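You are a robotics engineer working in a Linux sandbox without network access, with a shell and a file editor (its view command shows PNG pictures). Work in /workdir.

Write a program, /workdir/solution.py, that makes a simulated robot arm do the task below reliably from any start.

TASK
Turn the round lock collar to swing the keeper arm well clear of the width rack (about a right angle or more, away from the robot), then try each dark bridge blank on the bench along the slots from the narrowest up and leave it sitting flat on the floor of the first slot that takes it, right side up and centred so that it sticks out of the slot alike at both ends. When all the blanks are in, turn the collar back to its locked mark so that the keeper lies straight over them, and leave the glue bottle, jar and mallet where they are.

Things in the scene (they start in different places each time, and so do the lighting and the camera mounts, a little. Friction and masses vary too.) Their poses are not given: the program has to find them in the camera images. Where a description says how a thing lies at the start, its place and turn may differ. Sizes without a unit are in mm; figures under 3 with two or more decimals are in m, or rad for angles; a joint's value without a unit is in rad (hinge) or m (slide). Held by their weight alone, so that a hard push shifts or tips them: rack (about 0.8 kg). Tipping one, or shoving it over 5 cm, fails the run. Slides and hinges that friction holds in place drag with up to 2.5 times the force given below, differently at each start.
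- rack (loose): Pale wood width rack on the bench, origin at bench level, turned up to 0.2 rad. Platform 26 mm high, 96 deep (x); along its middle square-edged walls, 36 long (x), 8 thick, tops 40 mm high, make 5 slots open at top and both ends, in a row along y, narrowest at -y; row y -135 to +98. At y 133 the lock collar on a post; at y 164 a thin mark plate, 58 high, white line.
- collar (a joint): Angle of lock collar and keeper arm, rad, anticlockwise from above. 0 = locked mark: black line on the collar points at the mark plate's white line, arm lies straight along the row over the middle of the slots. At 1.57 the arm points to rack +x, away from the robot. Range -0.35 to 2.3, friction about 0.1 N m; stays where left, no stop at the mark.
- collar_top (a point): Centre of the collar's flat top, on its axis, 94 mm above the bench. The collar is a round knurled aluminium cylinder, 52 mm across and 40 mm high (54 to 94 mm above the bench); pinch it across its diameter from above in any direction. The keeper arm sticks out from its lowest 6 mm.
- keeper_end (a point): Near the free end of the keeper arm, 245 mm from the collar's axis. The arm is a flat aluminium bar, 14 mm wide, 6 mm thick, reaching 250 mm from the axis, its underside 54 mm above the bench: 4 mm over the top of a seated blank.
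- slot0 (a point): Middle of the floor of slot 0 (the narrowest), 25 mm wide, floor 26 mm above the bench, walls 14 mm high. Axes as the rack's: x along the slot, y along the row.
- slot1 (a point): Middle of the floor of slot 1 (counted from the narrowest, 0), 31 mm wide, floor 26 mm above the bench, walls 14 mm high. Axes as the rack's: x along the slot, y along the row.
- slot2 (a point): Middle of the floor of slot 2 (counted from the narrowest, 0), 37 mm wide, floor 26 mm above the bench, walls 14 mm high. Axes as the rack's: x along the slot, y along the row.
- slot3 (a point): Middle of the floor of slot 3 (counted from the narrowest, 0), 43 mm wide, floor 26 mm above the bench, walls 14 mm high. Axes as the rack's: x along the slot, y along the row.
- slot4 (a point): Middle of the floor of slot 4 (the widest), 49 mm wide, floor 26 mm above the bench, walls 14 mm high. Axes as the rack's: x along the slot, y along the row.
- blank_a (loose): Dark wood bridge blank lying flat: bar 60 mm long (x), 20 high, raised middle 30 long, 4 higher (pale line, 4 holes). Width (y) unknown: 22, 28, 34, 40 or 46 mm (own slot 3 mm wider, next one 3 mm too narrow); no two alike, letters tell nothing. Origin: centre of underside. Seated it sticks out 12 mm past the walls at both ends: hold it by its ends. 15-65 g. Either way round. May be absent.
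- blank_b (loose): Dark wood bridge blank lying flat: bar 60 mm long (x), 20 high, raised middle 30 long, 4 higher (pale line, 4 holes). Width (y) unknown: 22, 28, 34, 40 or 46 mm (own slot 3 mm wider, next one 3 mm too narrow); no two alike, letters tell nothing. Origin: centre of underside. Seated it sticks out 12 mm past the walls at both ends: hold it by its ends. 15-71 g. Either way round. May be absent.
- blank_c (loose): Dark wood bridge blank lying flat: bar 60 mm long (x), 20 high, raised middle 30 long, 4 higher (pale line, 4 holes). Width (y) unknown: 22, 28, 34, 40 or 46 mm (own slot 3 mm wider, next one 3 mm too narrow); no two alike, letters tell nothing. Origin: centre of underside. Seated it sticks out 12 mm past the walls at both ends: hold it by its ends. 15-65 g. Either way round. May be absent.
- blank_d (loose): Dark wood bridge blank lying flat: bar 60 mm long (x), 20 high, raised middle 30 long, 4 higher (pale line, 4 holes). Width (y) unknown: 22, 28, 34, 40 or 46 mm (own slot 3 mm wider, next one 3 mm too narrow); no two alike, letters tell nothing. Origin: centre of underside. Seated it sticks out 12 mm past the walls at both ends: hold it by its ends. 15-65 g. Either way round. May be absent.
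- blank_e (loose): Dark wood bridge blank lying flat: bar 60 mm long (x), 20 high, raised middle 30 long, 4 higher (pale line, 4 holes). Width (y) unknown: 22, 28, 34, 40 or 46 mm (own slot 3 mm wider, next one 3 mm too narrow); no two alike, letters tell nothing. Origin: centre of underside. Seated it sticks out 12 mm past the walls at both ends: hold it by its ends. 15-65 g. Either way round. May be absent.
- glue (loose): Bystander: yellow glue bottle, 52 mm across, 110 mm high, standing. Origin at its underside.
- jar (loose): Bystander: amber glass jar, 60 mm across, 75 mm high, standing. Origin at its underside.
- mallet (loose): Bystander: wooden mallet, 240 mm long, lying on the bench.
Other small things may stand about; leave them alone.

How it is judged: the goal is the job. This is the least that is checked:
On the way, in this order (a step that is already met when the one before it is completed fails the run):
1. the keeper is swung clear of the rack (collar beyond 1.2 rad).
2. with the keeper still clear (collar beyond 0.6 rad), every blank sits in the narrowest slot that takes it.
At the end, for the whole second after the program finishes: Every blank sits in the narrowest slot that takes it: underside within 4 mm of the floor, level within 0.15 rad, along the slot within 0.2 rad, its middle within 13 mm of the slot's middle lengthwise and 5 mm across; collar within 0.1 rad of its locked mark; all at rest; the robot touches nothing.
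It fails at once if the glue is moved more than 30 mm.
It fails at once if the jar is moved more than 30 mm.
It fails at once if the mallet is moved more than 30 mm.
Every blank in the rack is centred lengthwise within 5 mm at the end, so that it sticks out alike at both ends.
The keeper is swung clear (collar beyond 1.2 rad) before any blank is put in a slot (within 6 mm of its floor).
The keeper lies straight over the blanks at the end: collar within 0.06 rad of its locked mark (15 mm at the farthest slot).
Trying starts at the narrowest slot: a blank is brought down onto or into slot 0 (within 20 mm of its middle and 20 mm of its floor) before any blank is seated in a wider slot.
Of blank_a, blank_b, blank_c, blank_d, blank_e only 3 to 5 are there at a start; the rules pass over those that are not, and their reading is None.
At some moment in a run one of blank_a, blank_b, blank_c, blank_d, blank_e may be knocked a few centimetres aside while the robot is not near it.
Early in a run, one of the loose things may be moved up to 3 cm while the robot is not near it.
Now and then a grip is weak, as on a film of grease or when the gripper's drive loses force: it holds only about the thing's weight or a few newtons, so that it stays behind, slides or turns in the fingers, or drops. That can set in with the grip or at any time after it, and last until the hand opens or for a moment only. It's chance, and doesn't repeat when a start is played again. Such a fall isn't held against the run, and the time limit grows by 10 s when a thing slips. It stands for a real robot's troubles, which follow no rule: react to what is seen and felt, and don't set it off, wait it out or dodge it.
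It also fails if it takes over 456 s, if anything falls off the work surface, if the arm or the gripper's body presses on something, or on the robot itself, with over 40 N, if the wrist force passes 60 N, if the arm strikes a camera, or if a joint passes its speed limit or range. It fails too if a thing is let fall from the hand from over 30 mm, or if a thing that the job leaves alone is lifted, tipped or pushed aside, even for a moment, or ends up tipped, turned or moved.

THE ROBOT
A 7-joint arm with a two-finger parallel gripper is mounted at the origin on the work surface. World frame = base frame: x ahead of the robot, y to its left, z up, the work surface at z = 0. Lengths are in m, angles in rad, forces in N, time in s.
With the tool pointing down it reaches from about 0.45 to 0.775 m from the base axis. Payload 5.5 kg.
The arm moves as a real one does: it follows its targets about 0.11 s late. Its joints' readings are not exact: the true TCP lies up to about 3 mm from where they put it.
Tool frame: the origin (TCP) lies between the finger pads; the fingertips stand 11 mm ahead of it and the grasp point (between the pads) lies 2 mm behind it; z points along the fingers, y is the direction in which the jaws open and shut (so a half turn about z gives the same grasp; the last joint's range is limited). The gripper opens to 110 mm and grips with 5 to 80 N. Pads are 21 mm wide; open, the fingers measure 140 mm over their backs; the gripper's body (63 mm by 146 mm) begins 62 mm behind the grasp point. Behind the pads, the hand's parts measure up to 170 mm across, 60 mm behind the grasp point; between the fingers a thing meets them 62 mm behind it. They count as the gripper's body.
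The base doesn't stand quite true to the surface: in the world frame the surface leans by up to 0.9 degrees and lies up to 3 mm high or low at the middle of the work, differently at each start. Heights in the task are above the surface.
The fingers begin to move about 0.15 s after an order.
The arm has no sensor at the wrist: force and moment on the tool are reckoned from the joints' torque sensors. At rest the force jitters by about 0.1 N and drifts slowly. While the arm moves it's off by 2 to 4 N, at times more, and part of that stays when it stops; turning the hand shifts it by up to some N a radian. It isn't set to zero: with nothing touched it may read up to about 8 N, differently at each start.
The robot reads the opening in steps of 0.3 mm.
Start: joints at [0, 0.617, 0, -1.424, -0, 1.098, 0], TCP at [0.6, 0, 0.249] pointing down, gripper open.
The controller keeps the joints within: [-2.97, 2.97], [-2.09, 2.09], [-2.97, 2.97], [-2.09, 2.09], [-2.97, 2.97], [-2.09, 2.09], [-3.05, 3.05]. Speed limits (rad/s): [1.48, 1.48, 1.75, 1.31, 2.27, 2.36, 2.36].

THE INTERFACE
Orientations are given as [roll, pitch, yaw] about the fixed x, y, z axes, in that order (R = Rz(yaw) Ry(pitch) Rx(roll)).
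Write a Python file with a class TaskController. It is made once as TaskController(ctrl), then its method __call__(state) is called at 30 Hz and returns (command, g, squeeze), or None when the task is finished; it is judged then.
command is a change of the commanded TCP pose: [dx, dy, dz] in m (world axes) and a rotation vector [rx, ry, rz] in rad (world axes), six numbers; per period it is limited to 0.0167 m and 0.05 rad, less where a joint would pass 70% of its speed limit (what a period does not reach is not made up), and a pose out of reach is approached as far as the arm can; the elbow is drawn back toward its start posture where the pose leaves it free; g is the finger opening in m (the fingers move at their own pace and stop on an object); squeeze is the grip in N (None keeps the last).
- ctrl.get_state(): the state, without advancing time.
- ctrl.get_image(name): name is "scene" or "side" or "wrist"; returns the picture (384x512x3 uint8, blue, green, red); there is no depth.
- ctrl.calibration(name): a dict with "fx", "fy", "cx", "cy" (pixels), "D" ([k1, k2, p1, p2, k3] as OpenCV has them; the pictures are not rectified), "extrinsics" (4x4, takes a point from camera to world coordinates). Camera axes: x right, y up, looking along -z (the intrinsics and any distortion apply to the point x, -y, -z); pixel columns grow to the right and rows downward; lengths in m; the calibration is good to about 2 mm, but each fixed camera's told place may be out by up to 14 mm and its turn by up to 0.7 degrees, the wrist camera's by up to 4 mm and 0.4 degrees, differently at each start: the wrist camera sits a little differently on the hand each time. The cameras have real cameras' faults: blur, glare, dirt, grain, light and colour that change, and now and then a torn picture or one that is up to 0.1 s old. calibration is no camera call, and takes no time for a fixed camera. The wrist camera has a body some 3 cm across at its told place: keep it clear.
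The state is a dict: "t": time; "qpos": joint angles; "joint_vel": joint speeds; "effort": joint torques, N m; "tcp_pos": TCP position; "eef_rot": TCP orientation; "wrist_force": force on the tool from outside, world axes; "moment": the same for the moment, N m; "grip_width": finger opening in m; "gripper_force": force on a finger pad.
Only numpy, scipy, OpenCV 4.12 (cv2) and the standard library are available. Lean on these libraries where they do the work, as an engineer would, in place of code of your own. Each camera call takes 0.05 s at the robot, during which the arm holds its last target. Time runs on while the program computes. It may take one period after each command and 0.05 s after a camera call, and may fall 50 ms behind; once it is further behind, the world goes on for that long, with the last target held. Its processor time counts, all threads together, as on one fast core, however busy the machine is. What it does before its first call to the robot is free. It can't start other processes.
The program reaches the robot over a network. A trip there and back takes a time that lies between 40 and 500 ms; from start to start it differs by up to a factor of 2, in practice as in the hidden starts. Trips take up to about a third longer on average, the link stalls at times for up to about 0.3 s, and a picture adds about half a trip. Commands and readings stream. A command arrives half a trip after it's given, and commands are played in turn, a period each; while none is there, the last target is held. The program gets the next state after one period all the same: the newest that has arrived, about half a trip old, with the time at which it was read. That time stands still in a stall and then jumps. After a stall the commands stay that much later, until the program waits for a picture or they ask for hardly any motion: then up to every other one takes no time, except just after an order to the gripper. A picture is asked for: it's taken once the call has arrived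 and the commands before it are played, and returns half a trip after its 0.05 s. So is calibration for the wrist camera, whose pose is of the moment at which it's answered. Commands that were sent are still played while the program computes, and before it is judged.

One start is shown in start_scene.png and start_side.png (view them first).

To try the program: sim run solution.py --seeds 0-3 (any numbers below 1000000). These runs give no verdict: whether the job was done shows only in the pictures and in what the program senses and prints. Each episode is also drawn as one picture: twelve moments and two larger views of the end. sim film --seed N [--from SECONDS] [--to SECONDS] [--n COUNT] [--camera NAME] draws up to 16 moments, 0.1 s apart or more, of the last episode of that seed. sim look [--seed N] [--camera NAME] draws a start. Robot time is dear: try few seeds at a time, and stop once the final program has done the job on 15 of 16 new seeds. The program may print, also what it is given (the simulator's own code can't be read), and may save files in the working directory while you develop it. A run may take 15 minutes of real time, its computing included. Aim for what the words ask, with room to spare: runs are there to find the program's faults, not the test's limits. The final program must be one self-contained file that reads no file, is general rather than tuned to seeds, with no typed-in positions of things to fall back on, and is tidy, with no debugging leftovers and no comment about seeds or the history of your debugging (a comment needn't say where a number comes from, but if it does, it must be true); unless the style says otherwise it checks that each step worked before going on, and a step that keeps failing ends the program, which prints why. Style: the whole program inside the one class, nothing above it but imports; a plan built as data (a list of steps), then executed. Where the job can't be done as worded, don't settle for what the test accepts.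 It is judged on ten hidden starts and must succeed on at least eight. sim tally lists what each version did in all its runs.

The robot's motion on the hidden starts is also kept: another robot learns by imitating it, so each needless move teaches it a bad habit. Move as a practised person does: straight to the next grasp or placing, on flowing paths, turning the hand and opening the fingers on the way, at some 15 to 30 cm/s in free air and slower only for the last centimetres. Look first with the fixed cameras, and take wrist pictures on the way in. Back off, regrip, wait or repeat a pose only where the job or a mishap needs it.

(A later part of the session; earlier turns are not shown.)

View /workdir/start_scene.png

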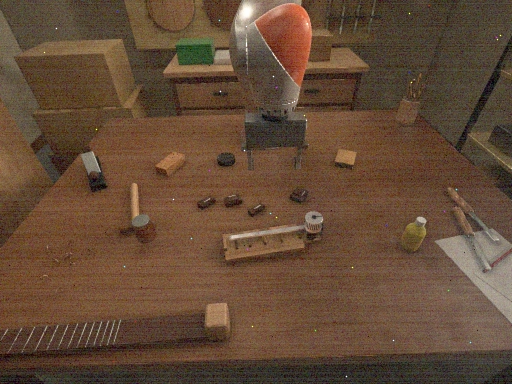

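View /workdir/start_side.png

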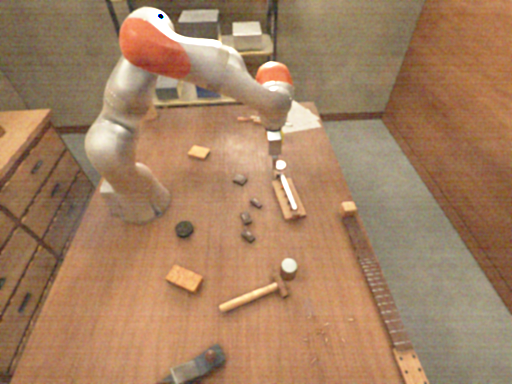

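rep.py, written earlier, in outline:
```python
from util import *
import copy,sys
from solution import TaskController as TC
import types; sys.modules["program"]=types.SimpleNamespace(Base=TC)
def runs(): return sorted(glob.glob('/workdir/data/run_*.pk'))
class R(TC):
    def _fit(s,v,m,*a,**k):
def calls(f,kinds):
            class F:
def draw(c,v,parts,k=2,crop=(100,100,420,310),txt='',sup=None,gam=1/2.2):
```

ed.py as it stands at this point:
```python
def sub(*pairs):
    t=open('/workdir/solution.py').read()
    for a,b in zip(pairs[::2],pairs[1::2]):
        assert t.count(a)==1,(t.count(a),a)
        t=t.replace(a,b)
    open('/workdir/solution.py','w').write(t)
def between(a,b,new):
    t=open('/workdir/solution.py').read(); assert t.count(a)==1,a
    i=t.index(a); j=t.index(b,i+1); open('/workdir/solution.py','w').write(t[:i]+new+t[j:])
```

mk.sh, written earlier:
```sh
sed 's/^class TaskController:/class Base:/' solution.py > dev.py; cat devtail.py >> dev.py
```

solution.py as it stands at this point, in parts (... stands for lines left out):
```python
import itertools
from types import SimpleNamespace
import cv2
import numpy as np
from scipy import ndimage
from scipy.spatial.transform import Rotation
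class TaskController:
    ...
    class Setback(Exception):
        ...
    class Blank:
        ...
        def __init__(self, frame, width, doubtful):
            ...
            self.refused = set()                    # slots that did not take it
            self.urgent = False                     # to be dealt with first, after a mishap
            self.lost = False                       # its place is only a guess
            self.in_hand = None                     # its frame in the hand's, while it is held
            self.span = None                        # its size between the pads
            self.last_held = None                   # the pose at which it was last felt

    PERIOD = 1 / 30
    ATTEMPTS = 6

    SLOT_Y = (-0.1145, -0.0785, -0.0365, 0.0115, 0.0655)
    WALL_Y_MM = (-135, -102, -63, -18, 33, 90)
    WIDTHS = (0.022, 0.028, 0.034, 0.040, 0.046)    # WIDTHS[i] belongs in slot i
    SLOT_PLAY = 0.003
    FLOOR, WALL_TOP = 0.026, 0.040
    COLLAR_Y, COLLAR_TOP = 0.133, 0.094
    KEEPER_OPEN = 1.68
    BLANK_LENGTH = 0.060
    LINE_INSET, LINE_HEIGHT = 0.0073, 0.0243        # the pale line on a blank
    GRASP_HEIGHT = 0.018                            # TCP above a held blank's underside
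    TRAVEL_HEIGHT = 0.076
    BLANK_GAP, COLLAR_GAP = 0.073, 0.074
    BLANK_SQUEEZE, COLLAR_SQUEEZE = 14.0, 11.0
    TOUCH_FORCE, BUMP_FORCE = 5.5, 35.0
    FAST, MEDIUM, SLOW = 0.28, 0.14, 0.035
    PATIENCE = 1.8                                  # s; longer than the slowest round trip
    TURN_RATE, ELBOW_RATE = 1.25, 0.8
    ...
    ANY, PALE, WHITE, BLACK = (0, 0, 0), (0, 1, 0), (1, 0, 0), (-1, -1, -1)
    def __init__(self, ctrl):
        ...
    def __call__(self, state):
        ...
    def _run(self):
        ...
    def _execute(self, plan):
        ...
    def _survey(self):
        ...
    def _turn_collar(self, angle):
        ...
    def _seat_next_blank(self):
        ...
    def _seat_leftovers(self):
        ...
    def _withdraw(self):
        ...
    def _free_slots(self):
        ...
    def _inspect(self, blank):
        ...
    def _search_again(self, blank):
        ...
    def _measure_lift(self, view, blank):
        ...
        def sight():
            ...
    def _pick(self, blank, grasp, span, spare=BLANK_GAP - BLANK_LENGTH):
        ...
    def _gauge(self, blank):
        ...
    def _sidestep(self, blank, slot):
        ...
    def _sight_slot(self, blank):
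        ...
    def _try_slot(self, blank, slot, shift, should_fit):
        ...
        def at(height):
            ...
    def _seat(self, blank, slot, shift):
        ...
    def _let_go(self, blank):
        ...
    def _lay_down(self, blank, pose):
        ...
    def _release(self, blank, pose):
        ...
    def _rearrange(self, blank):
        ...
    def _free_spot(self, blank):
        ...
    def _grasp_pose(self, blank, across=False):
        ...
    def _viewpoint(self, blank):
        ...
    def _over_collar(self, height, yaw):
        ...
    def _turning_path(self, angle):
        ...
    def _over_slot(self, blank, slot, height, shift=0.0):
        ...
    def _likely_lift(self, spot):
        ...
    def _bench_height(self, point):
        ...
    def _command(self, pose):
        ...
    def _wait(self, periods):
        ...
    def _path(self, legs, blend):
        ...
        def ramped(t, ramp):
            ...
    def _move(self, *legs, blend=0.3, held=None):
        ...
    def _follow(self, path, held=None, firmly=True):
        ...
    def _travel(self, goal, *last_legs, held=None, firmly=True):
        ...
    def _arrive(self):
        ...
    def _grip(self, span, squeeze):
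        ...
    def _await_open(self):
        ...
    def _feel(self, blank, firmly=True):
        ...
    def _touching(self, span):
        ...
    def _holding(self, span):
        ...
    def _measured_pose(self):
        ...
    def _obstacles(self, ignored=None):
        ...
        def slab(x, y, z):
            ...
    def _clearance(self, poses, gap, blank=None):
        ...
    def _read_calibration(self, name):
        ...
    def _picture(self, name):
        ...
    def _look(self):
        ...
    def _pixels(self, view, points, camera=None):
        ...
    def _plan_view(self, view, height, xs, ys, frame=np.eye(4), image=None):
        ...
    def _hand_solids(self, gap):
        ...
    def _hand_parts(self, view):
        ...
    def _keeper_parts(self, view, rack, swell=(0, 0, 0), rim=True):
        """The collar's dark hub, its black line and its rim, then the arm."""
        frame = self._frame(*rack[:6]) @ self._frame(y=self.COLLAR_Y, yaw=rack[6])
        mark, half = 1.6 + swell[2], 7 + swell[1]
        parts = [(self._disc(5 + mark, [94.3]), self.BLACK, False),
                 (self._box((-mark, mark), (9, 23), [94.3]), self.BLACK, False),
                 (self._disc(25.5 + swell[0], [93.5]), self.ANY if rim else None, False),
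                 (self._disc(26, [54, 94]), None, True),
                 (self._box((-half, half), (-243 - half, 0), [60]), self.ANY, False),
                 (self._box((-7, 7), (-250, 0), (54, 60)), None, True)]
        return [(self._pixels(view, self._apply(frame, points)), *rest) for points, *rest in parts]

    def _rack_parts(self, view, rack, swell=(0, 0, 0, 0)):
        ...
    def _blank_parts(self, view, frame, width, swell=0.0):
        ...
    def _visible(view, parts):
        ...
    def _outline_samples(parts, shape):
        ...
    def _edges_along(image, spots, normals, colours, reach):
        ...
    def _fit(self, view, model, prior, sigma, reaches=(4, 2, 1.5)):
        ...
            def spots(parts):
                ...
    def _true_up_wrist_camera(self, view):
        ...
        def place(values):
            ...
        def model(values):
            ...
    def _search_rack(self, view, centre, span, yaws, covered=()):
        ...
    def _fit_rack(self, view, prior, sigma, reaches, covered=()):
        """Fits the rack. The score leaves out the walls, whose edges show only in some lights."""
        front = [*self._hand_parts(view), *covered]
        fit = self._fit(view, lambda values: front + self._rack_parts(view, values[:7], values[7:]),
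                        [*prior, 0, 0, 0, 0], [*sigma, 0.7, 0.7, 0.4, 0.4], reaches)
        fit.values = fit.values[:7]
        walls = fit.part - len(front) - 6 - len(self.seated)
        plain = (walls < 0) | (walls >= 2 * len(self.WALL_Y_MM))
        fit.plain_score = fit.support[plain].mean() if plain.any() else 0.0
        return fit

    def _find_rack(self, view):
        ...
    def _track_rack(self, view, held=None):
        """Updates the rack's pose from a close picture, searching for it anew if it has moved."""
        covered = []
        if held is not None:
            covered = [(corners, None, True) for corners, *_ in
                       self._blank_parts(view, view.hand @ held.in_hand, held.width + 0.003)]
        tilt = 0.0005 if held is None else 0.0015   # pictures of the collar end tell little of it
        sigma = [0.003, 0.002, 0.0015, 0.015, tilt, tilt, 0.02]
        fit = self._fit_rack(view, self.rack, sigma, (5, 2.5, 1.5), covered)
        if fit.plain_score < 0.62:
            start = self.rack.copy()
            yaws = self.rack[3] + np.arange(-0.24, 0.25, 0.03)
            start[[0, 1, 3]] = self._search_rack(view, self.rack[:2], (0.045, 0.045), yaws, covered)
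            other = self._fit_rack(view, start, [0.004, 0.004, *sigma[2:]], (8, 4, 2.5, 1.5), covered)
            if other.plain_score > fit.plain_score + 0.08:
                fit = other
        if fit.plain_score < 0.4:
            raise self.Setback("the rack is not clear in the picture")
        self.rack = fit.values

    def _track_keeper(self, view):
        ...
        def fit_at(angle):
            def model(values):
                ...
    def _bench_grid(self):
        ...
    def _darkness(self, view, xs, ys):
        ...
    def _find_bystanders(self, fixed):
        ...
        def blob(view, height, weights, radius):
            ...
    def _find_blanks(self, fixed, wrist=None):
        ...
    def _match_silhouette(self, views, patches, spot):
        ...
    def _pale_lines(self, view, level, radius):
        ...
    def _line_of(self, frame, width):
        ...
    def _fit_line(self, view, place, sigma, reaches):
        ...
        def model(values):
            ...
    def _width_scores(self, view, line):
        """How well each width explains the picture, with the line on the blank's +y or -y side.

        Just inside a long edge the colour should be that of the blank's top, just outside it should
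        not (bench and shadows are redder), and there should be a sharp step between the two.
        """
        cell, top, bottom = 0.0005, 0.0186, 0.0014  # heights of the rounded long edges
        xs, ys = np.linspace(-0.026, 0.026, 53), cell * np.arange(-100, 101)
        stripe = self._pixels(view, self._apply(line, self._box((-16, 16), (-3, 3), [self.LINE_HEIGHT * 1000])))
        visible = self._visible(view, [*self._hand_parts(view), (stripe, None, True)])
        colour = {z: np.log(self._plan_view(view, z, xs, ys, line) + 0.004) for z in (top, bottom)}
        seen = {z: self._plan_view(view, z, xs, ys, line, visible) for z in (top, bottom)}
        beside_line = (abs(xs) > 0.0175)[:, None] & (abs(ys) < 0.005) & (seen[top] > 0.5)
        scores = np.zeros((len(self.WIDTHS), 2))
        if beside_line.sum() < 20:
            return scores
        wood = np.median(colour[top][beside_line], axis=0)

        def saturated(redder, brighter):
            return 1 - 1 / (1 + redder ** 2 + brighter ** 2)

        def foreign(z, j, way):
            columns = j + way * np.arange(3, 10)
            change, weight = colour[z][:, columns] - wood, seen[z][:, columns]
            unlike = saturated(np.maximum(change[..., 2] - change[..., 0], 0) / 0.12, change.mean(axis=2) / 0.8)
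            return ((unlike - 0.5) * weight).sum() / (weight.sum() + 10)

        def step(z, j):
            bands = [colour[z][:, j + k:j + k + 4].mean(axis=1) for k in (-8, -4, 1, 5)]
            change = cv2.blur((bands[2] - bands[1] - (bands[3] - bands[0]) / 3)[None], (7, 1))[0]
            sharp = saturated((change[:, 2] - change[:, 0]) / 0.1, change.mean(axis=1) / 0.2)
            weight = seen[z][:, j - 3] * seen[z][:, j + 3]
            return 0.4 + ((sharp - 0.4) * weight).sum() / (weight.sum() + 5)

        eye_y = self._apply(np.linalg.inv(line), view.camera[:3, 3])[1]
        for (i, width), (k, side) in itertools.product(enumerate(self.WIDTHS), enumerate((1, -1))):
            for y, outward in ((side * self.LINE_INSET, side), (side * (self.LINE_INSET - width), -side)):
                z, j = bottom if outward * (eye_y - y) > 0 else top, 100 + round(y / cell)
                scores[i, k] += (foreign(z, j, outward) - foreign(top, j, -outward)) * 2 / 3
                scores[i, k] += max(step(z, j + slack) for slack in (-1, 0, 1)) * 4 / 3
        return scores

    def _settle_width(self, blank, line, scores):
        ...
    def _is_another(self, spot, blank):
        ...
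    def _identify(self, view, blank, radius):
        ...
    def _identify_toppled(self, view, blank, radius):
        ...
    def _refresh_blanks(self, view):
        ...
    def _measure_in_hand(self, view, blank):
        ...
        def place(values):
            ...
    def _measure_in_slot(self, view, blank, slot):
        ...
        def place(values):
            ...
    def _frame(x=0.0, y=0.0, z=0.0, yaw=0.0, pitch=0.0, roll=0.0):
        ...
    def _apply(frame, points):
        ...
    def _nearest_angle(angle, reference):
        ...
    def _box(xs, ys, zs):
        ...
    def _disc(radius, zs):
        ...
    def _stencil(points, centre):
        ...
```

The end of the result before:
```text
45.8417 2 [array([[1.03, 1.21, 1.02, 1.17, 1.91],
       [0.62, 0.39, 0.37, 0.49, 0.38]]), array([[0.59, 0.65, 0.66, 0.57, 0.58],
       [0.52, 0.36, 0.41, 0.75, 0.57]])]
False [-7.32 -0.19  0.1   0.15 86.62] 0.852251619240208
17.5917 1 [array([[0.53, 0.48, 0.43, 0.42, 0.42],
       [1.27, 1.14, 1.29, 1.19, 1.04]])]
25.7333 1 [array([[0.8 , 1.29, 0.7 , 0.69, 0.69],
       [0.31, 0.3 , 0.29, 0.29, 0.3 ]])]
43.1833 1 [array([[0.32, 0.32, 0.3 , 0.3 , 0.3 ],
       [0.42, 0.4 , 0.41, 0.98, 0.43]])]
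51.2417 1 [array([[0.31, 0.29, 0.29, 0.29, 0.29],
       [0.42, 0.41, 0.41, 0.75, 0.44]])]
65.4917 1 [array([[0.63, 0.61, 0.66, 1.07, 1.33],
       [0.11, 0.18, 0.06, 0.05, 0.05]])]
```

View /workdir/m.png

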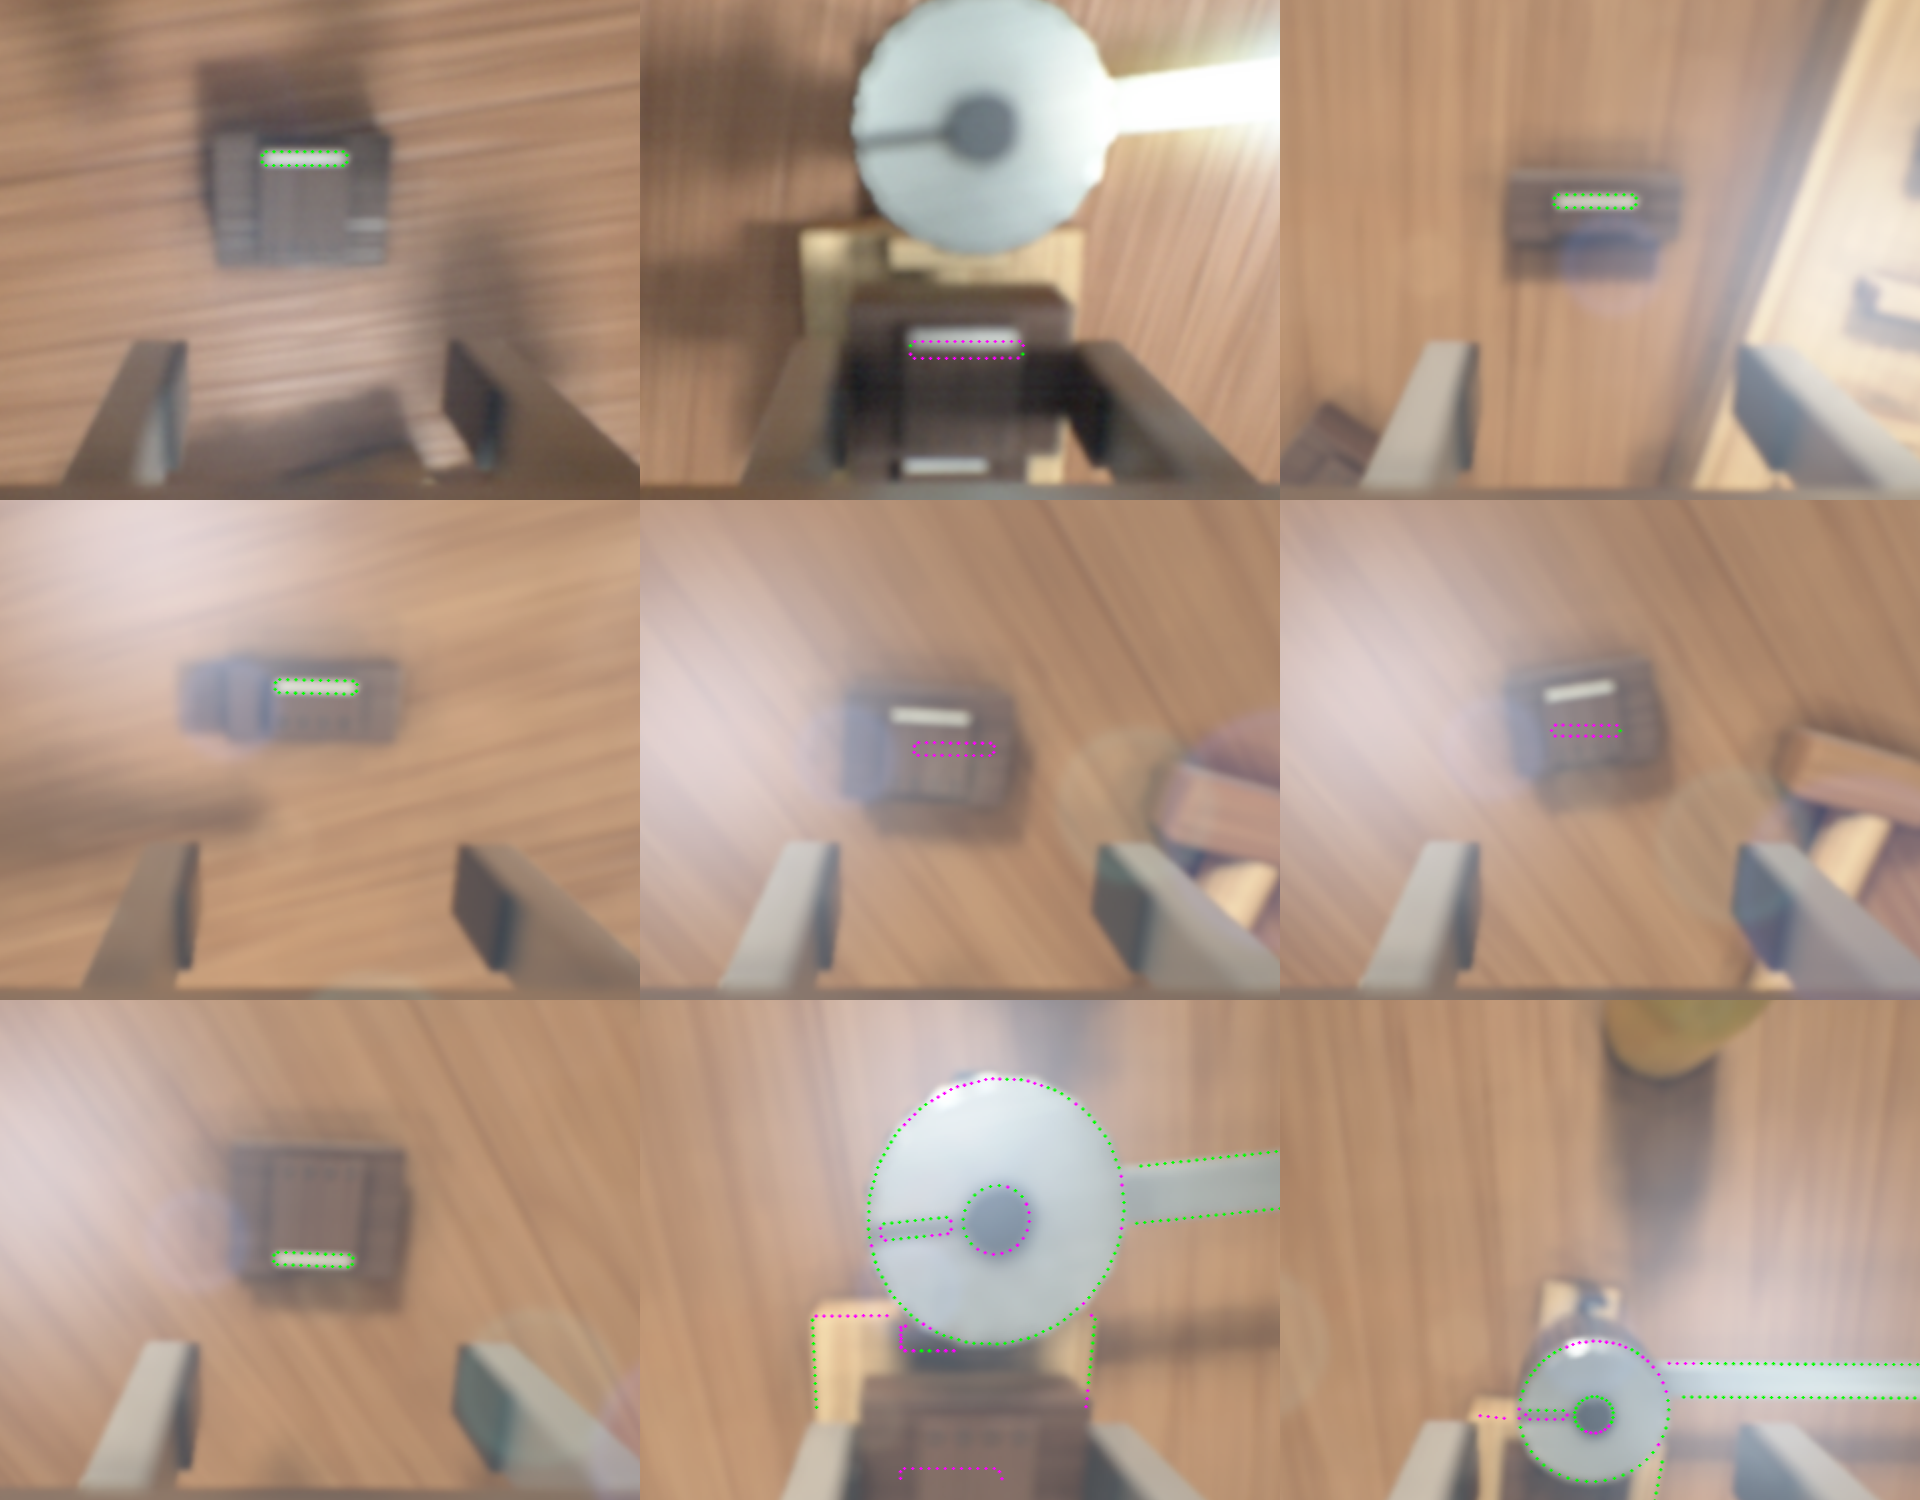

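```bash
cd /workdir; python3 - <<'E'
from rep import *
rec,log,cams=pickle.load(open(runs()[1],'rb'))
print([(round(s['t'],1),round(s['gripper_force'],1)) for s,p,g in log[::2] if 46.5<s['t']<49.7])
print([np.abs(r['state']['joint_vel']).max().round(4) for r in rec])
rec,log,cams=pickle.load(open(runs()[2],'rb'))
print([(round(s['t'],1),round(s['gripper_force'],1),round(s['grip_width']*1e3)) for s,p,g in log[::3] if 13<s['t']<16.3 or 45<s['t']<49.5])
for k,f in enumerate(runs()):
  for c,v,w,a,t in calls(f,('rack',)):
    r=c.rack.copy(); cov=[(p,None,True) for p,*_ in c._blank_parts(v,v.hand@a[0].in_hand,a[0].width+.003)] if a else []
    fr=c._hand_parts(v)+cov
    f=c._fit(v,lambda x:fr+c._rack_parts(v,x[:7],x[7:]),[*r,0,0,0,0],[.003,.002,1e-5,.015,1e-5,1e-5,.02,2,2,1,1],(5,2.5,1.5))
    print(k,round(t),len(a),(f.values[:4]-r[:4])*1e3,f.values[7:])
E
```

```text
[(46.5, 0.0), (46.6, 0.0), (46.7, 0.0), (46.7, 0.0), (46.8, 0.0), (46.9, 0.0), (46.9, 0.0), (47.0, 14.0), (47.1, 14.0), (47.1, 14.0), (47.2, 14.0), (47.2, 14.0), (47.3, 14.0), (47.4, 14.0), (47.5, 14.0), (47.5, 14.0), (47.6, 14.0), (47.6, 14.0), (47.7, 14.0), (47.8, 14.0), (47.9, 14.0), (47.9, 14.0), (48.0, 14.0), (48.0, 14.0), (48.1, 14.0), (48.2, 14.0), (48.3, 14.0), (48.3, 14.0), (48.4, 14.0), (48.5, 14.0), (48.5, 14.0), (48.6, 14.0), (48.7, 14.0), (48.7, 14.0), (48.8, 14.0), (48.9, 14.0), (48.9, 14.0), (49.0, 14.0), (49.1, 14.0), (49.7, 14.0)]
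[np.float64(0.0015), np.float64(0.0008), np.float64(0.0009), np.float64(0.0038), np.float64(0.0094), np.float64(0.0013), np.float64(0.0059), np.float64(0.0074), np.float64(0.0032), np.float64(0.0041), np.float64(0.0032), np.float64(0.0094), np.float64(0.0076), np.float64(0.0053), np.float64(0.0212), np.float64(0.0073), np.float64(0.0061), np.float64(0.0045), np.float64(0.007), np.float64(0.0144), np.float64(0.0014), np.float64(0.0027), np.float64(0.0006), np.float64(0.0011), np.float64(0.0114)]
[(13.1, 0.0, 73), (13.3, 14.0, 60), (13.4, 14.0, 60), (13.5, 14.0, 60), (13.5, 14.0, 60), (13.6, 14.0, 60), (13.8, 14.0, 60), (13.9, 14.0, 60), (14.0, 14.0, 60), (14.1, 5.9, 60), (14.2, 1.5, 60), (14.2, 14.0, 60), (14.3, 14.0, 60), (14.4, 14.0, 60), (14.5, 14.0, 60), (14.7, 14.0, 60), (14.8, 14.0, 60), (14.8, 14.0, 60), (14.9, 14.0, 60), (15.0, 14.0, 60), (15.2, 14.0, 60), (15.3, 14.0, 60), (15.3, 14.0, 60), (15.4, 14.0, 60), (15.6, 14.0, 60), (15.7, 14.0, 60), (15.7, 14.0, 60), (15.8, 14.0, 60), (15.9, 14.0, 60), (16.1, 14.0, 60), (16.1, 14.0, 60), (16.2, 0.0, 76), (45.1, 0.0, 85), (45.2, 0.0, 85), (45.3, 0.0, 85), (45.4, 0.0, 85), (45.5, 0.0, 85), (45.5, 0.0, 85), (45.6, 0.0, 85), (45.8, 0.0, 85), (45.9, 0.0, 85), (46.0, 0.0, 85), (46.0, 0.0, 85), (46.1, 0.0, 85), (46.3, 0.0, 85), (46.4, 0.0, 85), (46.5, 0.0, 85), (46.6, 0.0, 73), (46.7, 14.0, 60), (46.8, 14.0, 60), (46.9, 14.0, 60), (47.0, 14.0, 60), (47.1, 14.0, 60), (47.2, 14.0, 60), (47.3, 14.0, 60), (47.4, 14.0, 60), (47.5, 14.0, 60), (47.6, 14.0, 60), (47.7, 14.0, 60), (47.8, 14.0, 60), (47.8, 14.0, 60), (48.0, 14.0, 60), (48.1, 14.0, 60), (48.1, 14.0, 60), (48.2, 14.0, 60), (48.4, 14.0, 60), (48.5, 6.0, 60), (48.5, 5.5, 60), (48.7, 0.0, 49), (48.8, 0.0, 46), (48.9, 0.0, 45), (49.0, 0.0, 45), (49.1, 0.0, 45), (49.2, 0.0, 45), (49.3, 0.0, 45), (49.4, 0.0, 45)]
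0 4 0 [-0.12 -0.58  0.    5.09] [ 1.12  1.06 -0.02  0.63]
0 14 1 [ 0.75  0.52  0.   -4.85] [0.   0.   0.   0.64]
0 22 1 [-0.25  0.11 -0.    2.13] [0.   0.   0.   0.26]
0 30 1 [-0.19 -0.39 -0.   -0.53] [0.   0.   0.   0.22]
0 38 1 [-0.84  0.75  0.   -5.99] [ 0.38 -0.11  0.    0.35]
0 46 1 [-0.2   0.63  0.    0.52] [ 0.58  0.15 -0.52  0.24]
0 50 0 [-1.45  0.53  0.   -4.27] [ 1.14  0.72 -0.69  0.26]
0 53 0 [-0.06  0.39  0.   -1.02] [0.14 0.8  0.27 1.54]
1 5 0 [-0.31  0.89 -0.    5.54] [0.08 0.48 0.55 0.68]
1 15 1 [-0.41  0.25  0.   -2.02] [ 0.    0.    0.   -0.01]
1 23 1 [-0.12  0.02 -0.   -2.11] [0.   0.   0.   0.06]
1 32 1 [-0.28  0.05 -0.   -1.21] [0.   0.   0.   0.14]
1 41 1 [-0.69  0.11  0.   -4.7 ] [-0.38 -0.08  0.    0.13]
1 57 1 [-0.65 -0.01  0.   -0.35] [ 0.19  0.39  0.37 -0.11]
1 60 0 [-0.55  0.56 -0.    0.38] [ 0.39  0.62  0.73 -0.11]
1 64 0 [ 3.1   0.14  0.   20.33] [ 0.01 -0.17  0.53  1.12]
2 5 0 [-0.97  0.38 -0.    4.15] [ 0.51 -0.2   0.44  0.4 ]
2 21 1 [ 1.69  1.6  -0.    0.51] [0.   0.   0.   0.25]
2 30 1 [-0.26  0.39  0.   -1.07] [0.   0.   0.   0.37]
2 38 1 [-0.37 -0.15  0.   -0.06] [0.   0.   0.   0.35]
2 61 1 [-0.41 -0.12  0.   -1.84] [-0.27 -0.85  0.    0.32]
2 69 1 [-0.09 -0.   -0.    5.1 ] [0.52 0.17 0.27 0.38]
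2 73 0 [-0.97  0.3   0.   -4.13] [ 0.52  0.05  0.4  -0.17]
2 77 0 [ 1.26  0.15 -0.    7.95] [ 0.38 -0.19  0.55  0.01]
```

```bash
cd /workdir; python3 - <<'E'
from ed import *
sub('''        colour = {z: np.log(self._plan_view(view, z, xs, ys, line) + 0.004) for z in (top, bottom)}
''','''        light = {z: self._plan_view(view, z, xs, ys, line) for z in (top, bottom)}
''','''        wood = np.median(colour[top][beside_line], axis=0)
''','''        wood = np.median(light[top][beside_line], axis=0)
        bench = np.percentile(light[top][..., 2][seen[top] > 0.5], 80)
        if bench < 1.25 * wood[2]:
            return scores
        veil = np.clip((self.VK * wood[2] - bench) / (self.VK - 1), 0, self.VM * wood.min())  # lens flare
        colour = {z: np.log(np.maximum(light[z] - veil, 0.1 * veil) + 0.004) for z in light}
        wood = np.log(wood - veil + 0.004)
''',"    PERIOD = 1","    VK,VM=4,.7\n    PERIOD = 1",
'radius = 25.5' if 0 else 'self._disc(25.5 + swell[0], [93.5])','self._disc(26 + swell[0], [93.5])','mark, half = 1.6 + swell[2], 7 + swell[1]','mark, half = 1.9 + swell[2], 7.2 + swell[1]',
'[*prior, 0, 0, 0, 0], [*sigma, 0.7, 0.7, 0.4, 0.4]','[*prior, 0, 0, 0, 0.2], [*sigma, 1.0, 0.7, 0.5, 0.3]',
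'''        tilt = 0.0005 if held is None else 0.0015   # pictures of the collar end tell little of it
        sigma = [0.003, 0.002, 0.0015, 0.015, tilt, tilt, 0.02]''','''        give = 0.0004 if held is None else 0.0012   # the collar end tells little of height and tilt
        sigma = [0.003, 0.002, give, 0.015, give, give, 0.02]''')
E
cat > t10.py <<'E'
from rep import *
import os
D=pickle.load(open('ds.pk','rb')); D2=pickle.load(open('ds2.pk','rb')); D2[7]['W']=46; c=TC.__new__(TC); fa=[D2.pop(29)]
if not os.path.exists('ds3.pk'):
  D3=[]
  for k,f in enumerate(runs()):
    for c,v,w,a,t in calls(f,('identify','hand')):
        b=a[0]
        if w=='hand':
            if c._measure_in_hand(v,b): D3.append(dict(view=v,line=v.hand@c._line_of(b.in_hand,b.width),W=round(b.width*1e3),hand=True))
        elif a[1]>.03:
            for l in c._pale_lines(v,c._frame(*b.frame[:3,3]),.1):
                d=np.linalg.norm(l[:2,3]-b.frame[:2,3])
                if d<.035: D3.append(dict(view=v,line=l,W=round(b.width*1e3),hand=False))
                elif not c._is_another(l[:2,3],b): D3.append(dict(view=v,line=l,W=0,hand=False))
  pickle.dump(D3,open('ds3.pk','wb'))
D3=pickle.load(open('ds3.pk','rb'))
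sets={'hover':D2+[d for d in D3 if d['W'] and not d['hand']],'hand':[d for d in D+D3 if d['hand']],'other':[d for d in D if not d['hand']]}; fa+=[d for d in D3 if not d['W']]
for TC.VK,TC.VM in [(4,0),(3,.6),(4,.6),(3,.75),(4,.75),(6,.6),(6,.75),(4,.85)]:
    o=[]
    for n in sets:
        M=[];B=[]
        for d in sets[n]:
            s=c._width_scores(d['view'],d['line']); i=(d['W']-22)//6; b=s[i].max(); s[i,s[i].argmax()]=-9; M.append(b-s.max()); B.append(b)
        o.append(f"{n} {np.sort(M)[:5]} {np.median(M):.2f} {np.sort(B)[:3] if n=='hover' else ''}")
    print(TC.VK,TC.VM,*o,np.array([c._width_scores(d['view'],d['line']).max() for d in fa]))
E
python3 t10.py
```

```text
4 0 hover [-0.14 -0.07 -0.04 -0.01  0.  ] 0.68 [0.   0.75 0.77] hand [-0.24 -0.16 -0.12 -0.1  -0.06] 0.25  other [-0.25 -0.1  -0.1  -0.09 -0.05] 0.41  [0.32 0.   0.82 0.   0.   0.   0.84 0.75]
3 0.6 hover [-0.35 -0.32 -0.15 -0.02  0.  ] 0.60 [0.   0.9  1.52] hand [-0.24 -0.16 -0.13 -0.12 -0.1 ] 0.24  other [-0.33 -0.31 -0.23 -0.09 -0.08] 0.44  [0.98 0.   1.63 0.   0.   0.   1.29 0.75]
4 0.6 hover [-0.35 -0.32 -0.15 -0.09 -0.09] 0.47 [0.   0.9  1.52] hand [-0.24 -0.13 -0.08 -0.01  0.01] 0.31  other [-0.33 -0.31 -0.22 -0.2  -0.09] 0.42  [0.98 0.   1.63 0.   0.   0.   1.29 0.88]
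3 0.75 hover [-0.43 -0.17 -0.12 -0.12 -0.05] 0.57 [0.   0.97 1.6 ] hand [-0.24 -0.16 -0.14 -0.12 -0.1 ] 0.27  other [-0.45 -0.4  -0.23 -0.21 -0.1 ] 0.41  [1.24 0.   1.86 0.   0.   0.   1.64 0.75]
4 0.75 hover [-0.75 -0.43 -0.17 -0.14 -0.12] 0.29 [0.   0.97 1.4 ] hand [-0.24 -0.14 -0.08 -0.01  0.01] 0.30  other [-0.45 -0.4  -0.25 -0.21 -0.17] 0.23  [1.24 0.   1.86 0.   0.   0.   1.64 0.88]
6 0.6 hover [-0.35 -0.32 -0.15 -0.09 -0.09] 0.45 [0.   0.9  1.52] hand [-0.13 -0.01 -0.01  0.01  0.01] 0.26  other [-0.33 -0.31 -0.22 -0.2  -0.09] 0.42  [0.98 0.   1.63 0.   0.   0.   1.29 1.31]
6 0.75 hover [-0.75 -0.49 -0.43 -0.27 -0.24] 0.28 [0.   0.97 1.34] hand [-0.14 -0.01  0.    0.01  0.01] 0.31  other [-0.45 -0.4  -0.36 -0.25 -0.21] 0.15  [1.24 0.   1.86 0.   0.   0.   1.64 1.31]
4 0.85 hover [-0.89 -0.25 -0.19 -0.16 -0.07] 0.31 [0.   1.05 1.37] hand [-0.24 -0.14 -0.08 -0.01  0.01] 0.28  other [-0.5  -0.34 -0.34 -0.3  -0.23] 0.18  [1.19 0.   1.77 0.   0.   0.   1.77 0.88]
```

```bash
cd /workdir && wc -l solution.py && sed -n 1,420p solution.py
```

```bash
cd /workdir && sed -n 420,800p solution.py
```

```bash
cd /workdir && sed -n 800,1250p solution.py
```

```bash
cd /workdir && cat devtail.py mk.sh ed.py t10.py rep.py; ls; sim tally
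```

```text
1226 solution.py
import itertools
from types import SimpleNamespace

import cv2
import numpy as np
from scipy import ndimage
from scipy.spatial.transform import Rotation


class TaskController:
    """Opens the keeper, gauges each blank along the free slots by touch, and locks the keeper.

    Things are located by fitting their outlines to picture edges. The hand frame has its origin
    at the TCP, z up along the fingers, y along the jaws and x towards the wrist camera. A pose is
    [x, y, z, yaw, pitch, roll]. Lengths are in m, except in the arguments of _box and _disc (mm).
    """

    class Setback(Exception):
        """A step did not work; the message says why."""

    class Blank:
        """What is known of a blank that is still to be seated."""

        def __init__(self, frame, width, doubtful):
            self.frame, self.width = frame, width   # the pale line lies on the frame's +y side
            self.lift = 0.0                         # height of its underside above the bench
            self.upright = True
            self.doubtful = doubtful                # perhaps only a shadow
            self.misses = 0                         # wrist pictures that failed to confirm it
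            self.scores = None                      # per width and side, from wrist pictures
            self.eye = None                         # where the camera was for the last of them
            self.snags = np.zeros(5)                # per width: failures to enter that width's slot
            self.refused = set()                    # slots that did not take it
            self.urgent = False                     # to be dealt with first, after a mishap
            self.lost = False                       # its place is only a guess
            self.in_hand = None                     # its frame in the hand's, while it is held
            self.span = None                        # its size between the pads
            self.last_held = None                   # the pose at which it was last felt

    VK,VM=4,.7
    PERIOD = 1 / 30
    ATTEMPTS = 6

    SLOT_Y = (-0.1145, -0.0785, -0.0365, 0.0115, 0.0655)
    WALL_Y_MM = (-135, -102, -63, -18, 33, 90)
    WIDTHS = (0.022, 0.028, 0.034, 0.040, 0.046)    # WIDTHS[i] belongs in slot i
    SLOT_PLAY = 0.003
    FLOOR, WALL_TOP = 0.026, 0.040
    COLLAR_Y, COLLAR_TOP = 0.133, 0.094
    KEEPER_OPEN = 1.68
    BLANK_LENGTH = 0.060
    LINE_INSET, LINE_HEIGHT = 0.0073, 0.0243        # the pale line on a blank

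    GRASP_HEIGHT = 0.018                            # TCP above a held blank's underside
    TRAVEL_HEIGHT = 0.076
    BLANK_GAP, COLLAR_GAP = 0.073, 0.074
    BLANK_SQUEEZE, COLLAR_SQUEEZE = 14.0, 11.0
    TOUCH_FORCE, BUMP_FORCE = 5.5, 35.0
    FAST, MEDIUM, SLOW = 0.28, 0.14, 0.035
    PATIENCE = 1.8                                  # s; longer than the slowest round trip
    TURN_RATE, ELBOW_RATE = 1.25, 0.8

    # Colour direction (blue, green, red) in which the inside of an outline differs from outside.
    ANY, PALE, WHITE, BLACK = (0, 0, 0), (0, 1, 0), (1, 0, 0), (-1, -1, -1)

    def __init__(self, ctrl):
        self.ctrl = ctrl
        self.state = ctrl.get_state()
        self.pose = self._measured_pose()           # as commanded
        self.gap, self.squeeze = self.state["grip_width"], self.BLANK_SQUEEZE
        self.rest_force = np.array(self.state["wrist_force"])
        self.cameras = {}
        self.rack = None                            # pose, then the collar's angle
        self.blanks = []                            # those that are still to be seated
        self.seated = {}                            # slot -> the blank's frame in the rack's
        self.dismissed = []                         # dark patches that proved to be no blanks
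        self.bystanders = np.zeros((0, 3))          # points on their tops
        self.program = self._run()

    def __call__(self, state):
        self.state = state
        return next(self.program, None)

    # ------------------------------------------------------------------ plan

    def _run(self):
        if not (yield from self._execute([("survey the bench", self._survey, ())])):
            return
        plan = [("swing the keeper clear", self._turn_collar, (self.KEEPER_OPEN,))]
        plan += [(f"seat blank {i + 1}", self._seat_next_blank, ()) for i in range(len(self.blanks))]
        plan += [("seat any blank left over", self._seat_leftovers, ()),
                 ("lock the keeper", self._turn_collar, (0.0,)),
                 ("withdraw", self._withdraw, ())]
        if (yield from self._execute(plan)):
            print(f"done: slots {sorted(self.seated)} filled, collar at {self.rack[6]:.3f} rad")

    def _execute(self, plan):
        for name, step, args in plan:
            for _ in range(self.ATTEMPTS):
                try:
                    yield from step(*args)
                    break
                except self.Setback as why:
                    print(f"{self.state['t']:.1f} s, {name}: {why}")
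            else:
                print(f"giving up: '{name}' failed {self.ATTEMPTS} times")
                return False
        return True

    # ------------------------------------------------------------------ steps

    def _survey(self):
        """Finds rack, bystanders and blanks without moving, and trues up the cameras."""
        yield from self._wait(1)
        for name in ("scene", "side", "wrist"):
            self._read_calibration(name)
        fixed = [self._picture("scene"), self._picture("side")]
        wrist = self._picture("wrist")
        self._true_up_wrist_camera(wrist)
        self._find_rack(wrist)
        for view in fixed:
            found = self._search_rack(view, self.rack[:2], (0.035, 0.035), [self.rack[3]])
            view.camera[:2, 3] += self.rack[:2] - found[:2]
        self._find_bystanders(fixed)
        self.blanks = self._find_blanks(fixed, wrist)
        self._refresh_blanks(wrist)
        if not self.blanks:
            raise self.Setback("no blank is in sight")

    def _turn_collar(self, angle):
        """Pinches the collar from above and turns it until the picture shows it at the angle."""
        yaw = self.rack[3] + self.rack[6]           # so that the keeper lies across the picture
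        self.gap = self.COLLAR_GAP
        yield from self._travel(self._over_collar(0.135, yaw))
        view = yield from self._look()
        self._track_rack(view)
        self._track_keeper(view)
        self._refresh_blanks(view)
        yield from self._move((self._over_collar(self.COLLAR_TOP - 0.009, yaw), self.MEDIUM))
        try:
            yield from self._grip(0.052, self.COLLAR_SQUEEZE)
            for _ in range(3):
                yield from self._follow(self._turning_path(angle - self.rack[6]))
                self.rack[6] = angle
                view = yield from self._look()
                self._track_keeper(view)
                if not angle:
                    self._track_rack(view)
                error = abs(self.rack[6] - angle)
                if error < (0.13 if angle else 0.02):
                    return
                if error > 0.3 or not self._holding(0.052):
                    break
            raise self.Setback(f"the collar slipped in the fingers, at {self.rack[6]:.2f} rad")
        finally:
            self.gap = self.COLLAR_GAP

    def _seat_next_blank(self):
        """Takes the blank that looks narrowest, as it needs the fewest tries, and gauges it."""
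        if not self.blanks or not self._free_slots():
            return
        blank = min(self.blanks, key=lambda b: (not b.urgent, b.doubtful, b.width))
        try:
            for _ in range(6):
                if not (yield from self._inspect(blank)):
                    return
                grasp = self._grasp_pose(blank)
                level = min(abs(blank.lift - height) for height in (0, self.FLOOR, self.WALL_TOP)) < 0.003
                if blank.upright and level and self._clearance([grasp], self.BLANK_GAP, blank)[0] > 0.002:
                    yield from self._pick(blank, grasp, self.BLANK_LENGTH)
                    yield from self._gauge(blank)
                    return
                yield from self._rearrange(blank)
            raise self.Setback("the blank cannot be laid ready for a grasp by its ends")
        except self.Setback:
            yield from self._let_go(blank)
            raise

    def _seat_leftovers(self):
        if not self.blanks and self._free_slots():
            self.blanks = self._find_blanks([self._picture("scene"), self._picture("side")])
        while self.blanks and self._free_slots():
            yield from self._seat_next_blank()
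        if len(self.seated) < 3:
            raise self.Setback("fewer than three blanks have been found")

    def _withdraw(self):
        yield from self._await_open()
        yield from self._move((self._over_collar(0.16, self.pose[3]), self.FAST))
        yield from self._arrive()

    # ------------------------------------------------------------------ handling blanks

    def _free_slots(self):
        return [slot for slot in range(len(self.SLOT_Y)) if slot not in self.seated]

    def _inspect(self, blank):
        """Measures the blank on the way in. False if it proves to be no blank."""
        self.gap = self.BLANK_GAP
        for _ in range(3):
            yield from self._travel(self._viewpoint(blank))
            radius = 0.13 if blank.lost else 0.065
            for attempt in range(2):
                view = yield from self._look()
                found = self._identify(view, blank, radius)
                found = found or (attempt and not blank.doubtful and self._identify_toppled(view, blank, radius))
                if found:
                    break
            else:
                return (yield from self._search_again(blank))
            self._refresh_blanks(view)
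            blank.lost, was_lost = False, blank.lost
            if was_lost and blank.upright and blank.lift:
                yield from self._measure_lift(view, blank)
            offset = self._viewpoint(blank) - self.pose
            if np.linalg.norm(offset[:2]) < 0.032 and abs(offset[3]) < 0.7:
                break
        return True

    def _search_again(self, blank):
        self.blanks.remove(blank)
        if blank.doubtful:
            self.dismissed.append(blank.frame[:2, 3])
            return False
        yield from self._move((self.pose + [0, 0, 0.1, 0, 0, 0], self.FAST))
        view = yield from self._look()
        self.blanks = self._find_blanks([self._picture("scene"), self._picture("side")], view)
        self._refresh_blanks(view)
        raise self.Setback("the blank is not where it was seen")

    def _measure_lift(self, view, blank):
        """Height of a blank that has dropped on the rack, from a second sight of its line."""
        def sight():
            point = self._apply(self._line_of(blank.frame, blank.width), np.array([0, 0, self.LINE_HEIGHT]))
            return point[:2], (blank.eye - point)[:2] / (blank.eye - point)[2]

        first, first_slope = sight()
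        yield from self._move((self.pose - np.r_[0.05 * self._frame(*self.rack[:6])[:3, 0], 0, 0, 0], self.MEDIUM))
        view = yield from self._look()
        if self._identify(view, blank, 0.03):
            second, second_slope = sight()
            spread = first_slope - second_slope
            blank.lift += np.clip(spread @ (second - first) / (spread @ spread), -blank.lift, 0.02)
            self._identify(view, blank, 0.03)

    def _pick(self, blank, grasp, span, spare=BLANK_GAP - BLANK_LENGTH):
        self.gap = span + spare
        above = grasp + [0, 0, 0.035, 0, 0, 0]
        if np.abs(grasp[3:] - self.pose[3:]).max() > 0.4:
            above[2] = max(above[2], self.pose[2])
        yield from self._move((above, self.FAST), (grasp, self.MEDIUM))
        yield from self._grip(span, self.BLANK_SQUEEZE)
        to_hand = np.linalg.inv(self._frame(*grasp))
        blank.in_hand, blank.eye = to_hand @ blank.frame, self._apply(to_hand, blank.eye)
        blank.span, blank.last_held = span, grasp

    def _gauge(self, blank):
        """Tries the held blank on the free slots, narrowest first, and leaves it where it goes in."""
        slots = [slot for slot in self._free_slots() if slot not in blank.refused] or self._free_slots()
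        yield from self._travel(self._over_slot(blank, slots[0], self.TRAVEL_HEIGHT - self.GRASP_HEIGHT), held=blank)
        yield from self._sight_slot(blank)
        for slot in slots:
            should_fit = blank.width <= self.WIDTHS[slot]
            for shift in (0.0, 0.0017, -0.0017) if should_fit else (self._sidestep(blank, slot),):
                if (yield from self._try_slot(blank, slot, shift, should_fit)):
                    yield from self._seat(blank, slot, shift)
                    return
            if should_fit:
                blank.snags[slot] += 1
                raise self.Setback(f"the blank looks narrow enough but catches on slot {slot}")
            blank.refused.add(slot)
        raise self.Setback("no free slot takes the blank")

    def _sidestep(self, blank, slot):
        """Shift that keeps a much too wide blank off a seated neighbour while it spans the slot."""
        overhang = (blank.width - self.WIDTHS[slot] - self.SLOT_PLAY) / 2
        return max(0.0, overhang - 0.005) * ((slot - 1 in self.seated) - (slot + 1 in self.seated))

    def _sight_slot(self, blank):
        """Measures the held blank and the rack in one picture, so that their errors cancel."""
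        for _ in range(2):
            view = yield from self._look()
            self._feel(blank)
            if self._measure_in_hand(view, blank):
                self._track_rack(view, blank)
                return
        raise self.Setback("the blank has shifted in the fingers")

    def _try_slot(self, blank, slot, shift, should_fit):
        """Lowers the blank just into the slot's mouth. False if it comes to rest on the walls.

        The depth is bounded because the force is known only a round trip late; the light grip
        lets the blank slide the rest.
        """
        def at(height):
            return self._over_slot(blank, slot, height, shift)

        legs = [(at(self.WALL_TOP + 0.005), self.MEDIUM)]
        if self.pose[2] < legs[0][0][2]:            # it rests on the last slot tried
            y = self._apply(np.linalg.inv(self._frame(*self.rack[:6])), self.pose[:3])[1]
            in_the_way = any(y < self.SLOT_Y[other] < self.SLOT_Y[slot] for other in self.seated)
            clear = at(self.WALL_TOP + (0.02 if in_the_way else 0.009))
            legs = [(np.r_[self.pose[:2], clear[2:]], self.MEDIUM), (clear, self.MEDIUM)]
        for depth in [0.003] if should_fit else [0.0012, 0.003, 0.005]:
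            yield from self._move(*legs, (at(self.WALL_TOP - depth), self.SLOW), blend=0.14, held=blank)
            legs = []
            yield from self._arrive()
            self._feel(blank)
            if self.state["wrist_force"][2] - self.rest_force[2] > self.TOUCH_FORCE:
                blank.in_hand[2, 3] += depth
                return False
        if not should_fit:
            raise self.Setback(f"the blank looks too wide for slot {slot} but is not felt to rest on it")
        return True

    def _seat(self, blank, slot, shift):
        yield from self._move((self._over_slot(blank, slot, self.FLOOR, shift), self.SLOW))
        yield from self._wait(2)
        self.gap = self.BLANK_GAP
        blank.last_held = self.pose
        for _ in range(2):
            view = yield from self._look()
            frame = self._measure_in_slot(view, blank, slot)
            if frame is not None:
                self.seated[slot] = frame
                self.blanks.remove(blank)
                return
        raise self.Setback(f"the blank does not sit properly in slot {slot}")

    def _let_go(self, blank):
        """After a mishap: lays the blank on the bench if it is still held, and opens the hand."""
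        blank.urgent = True
        if blank.in_hand is not None and self.gap < blank.span:
            yield from self._arrive()
            try:
                self._feel(blank, firmly=False)
                yield from self._lay_down(blank, self._free_spot(blank))
            except self.Setback:
                yield from self._arrive()
        if blank.in_hand is not None:
            self._release(blank, blank.last_held)
            blank.lost = True
        self.gap = max(self.gap, self.BLANK_GAP)

    def _lay_down(self, blank, pose):
        yield from self._travel(pose + [0, 0, 0.015, 0, 0, 0], (pose, self.SLOW), held=blank, firmly=False)
        yield from self._wait(2)
        self._release(blank, pose)
        yield from self._await_open()

    def _release(self, blank, pose):
        """Opens the hand and notes the blank as lying under the pose."""
        frame = self._frame(*pose) @ blank.in_hand
        spot = frame[:2, 3]
        blank.lift, blank.in_hand = self._likely_lift(spot), None
        blank.frame = self._frame(*spot, self._bench_height(spot) + blank.lift, np.arctan2(frame[1, 0], frame[0, 0]))
        self.gap = blank.span + 0.02

    def _rearrange(self, blank):
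        """Moves a cramped or badly lying blank to a free spot, or rolls a toppled one there."""
        spare = self.BLANK_GAP - self.BLANK_LENGTH + (0 if blank.upright else 0.012)
        roll = np.array([0, 0, 0.003, 0, np.pi / 4, 0])
        start = self._grasp_pose(blank) + roll
        end = start - [0, 0, 0, 0, np.pi / 2, 0]
        sideways = abs(start[3] - np.arctan2(start[1], start[0]) - np.pi / 2) < 0.5
        if not blank.upright and not blank.lift and sideways and self._clearance([start, end], 0.09, blank).min() > 0.012:
            yield from self._pick(blank, start, self.BLANK_LENGTH, spare)
            raised = np.array([0, 0, 0.025, 0, 0, 0])
            yield from self._move((start + raised, self.MEDIUM), (end + raised, self.MEDIUM), (end, self.SLOW),
                                  blend=0.15, held=blank)
            self._release(blank, end)
            blank.lost = True
            yield from self._await_open()
            yield from self._move((end + 2 * raised, self.MEDIUM))
            return
        options = [(self._grasp_pose(blank, across) + [0, 0, rise + 0.006 * abs(pitch), 0, pitch, 0],
                    blank.width if across else self.BLANK_LENGTH)
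                   for rise in (0, 0.006) for pitch in (0, 0.35, -0.35) for across in (False, True)
                   if blank.upright or not across]
        grasp, span = max(options, key=lambda o: min(0.006, self._clearance([o[0]], o[1] + spare, blank)[0]))
        if self._clearance([grasp], span + spare, blank)[0] < 0.001:
            blank.doubtful = True                   # the others go first and may make room
            raise self.Setback("there is no room to grasp the blank")
        yield from self._pick(blank, grasp, span, spare)
        yield from self._lay_down(blank, self._free_spot(blank))

    def _free_spot(self, blank):
        """The nearest pose that sets the held blank on the bench with room all round.

        A toppled blank gets more room, and is pointed at the robot so that it can be rolled.
        """
        others = self._obstacles(blank)
        room = np.where(others[:, 2] > 0.07, *((0.11, 0.062) if blank.upright else (0.16, 0.08)))
        offsets = np.array(list(itertools.product(np.arange(-0.4, 0.41, 0.02), repeat=2)))
        spots = self.pose[:2] + offsets[np.argsort(np.hypot(*offsets.T))]
        spots = spots[(abs(np.hypot(*spots.T) - 0.55) < 0.105) & (abs(spots[:, 1]) < 0.36)]
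        spot = max(spots, key=lambda spot: min(0, (np.hypot(*(others[:, :2] - spot).T) - room).min()))
        yaw = self.pose[3] if blank.upright else np.arctan2(spot[1], spot[0]) + np.pi / 2
        pose = np.r_[spot, 0, yaw, self.pose[4:]]
        pose[2] = self._bench_height(spot) + max(0.015, 0.001 - (self._frame(*pose) @ blank.in_hand)[2, 3])
        return pose

    # ------------------------------------------------------------------ target poses

    def _grasp_pose(self, blank, across=False):
        """Hand pose on the blank, of the two equivalent yaws the one that needs less turning."""
        spot = blank.frame[:2, 3]
        yaw = np.arctan2(blank.frame[1, 0], blank.frame[0, 0]) + (0 if across else np.pi / 2)
        azimuth = np.arctan2(spot[1], spot[0])
        onward = (self.rack[3] if blank.upright else azimuth) + np.pi / 2
        yaws = [one for one in yaw + np.pi * np.arange(-2, 3) if abs(one - azimuth) < 2.85]
        yaw = min(yaws, key=lambda one: abs(one - self.pose[3]) + 1.1 * abs(one - onward))
        return np.r_[spot, blank.frame[2, 3] + self.GRASP_HEIGHT, yaw, 0, 0]

    def _viewpoint(self, blank):
        """A pose on the way to the grasp from which the camera looks nearly straight down on it."""
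        pose = self._grasp_pose(blank)
        pose[:2] -= 0.04 * np.array([np.cos(pose[3]), np.sin(pose[3])])
        pose[2] = blank.frame[2, 3] + self.TRAVEL_HEIGHT + 0.03 * blank.lost
        while self._clearance([pose], self.BLANK_GAP)[0] < 0.012:
```

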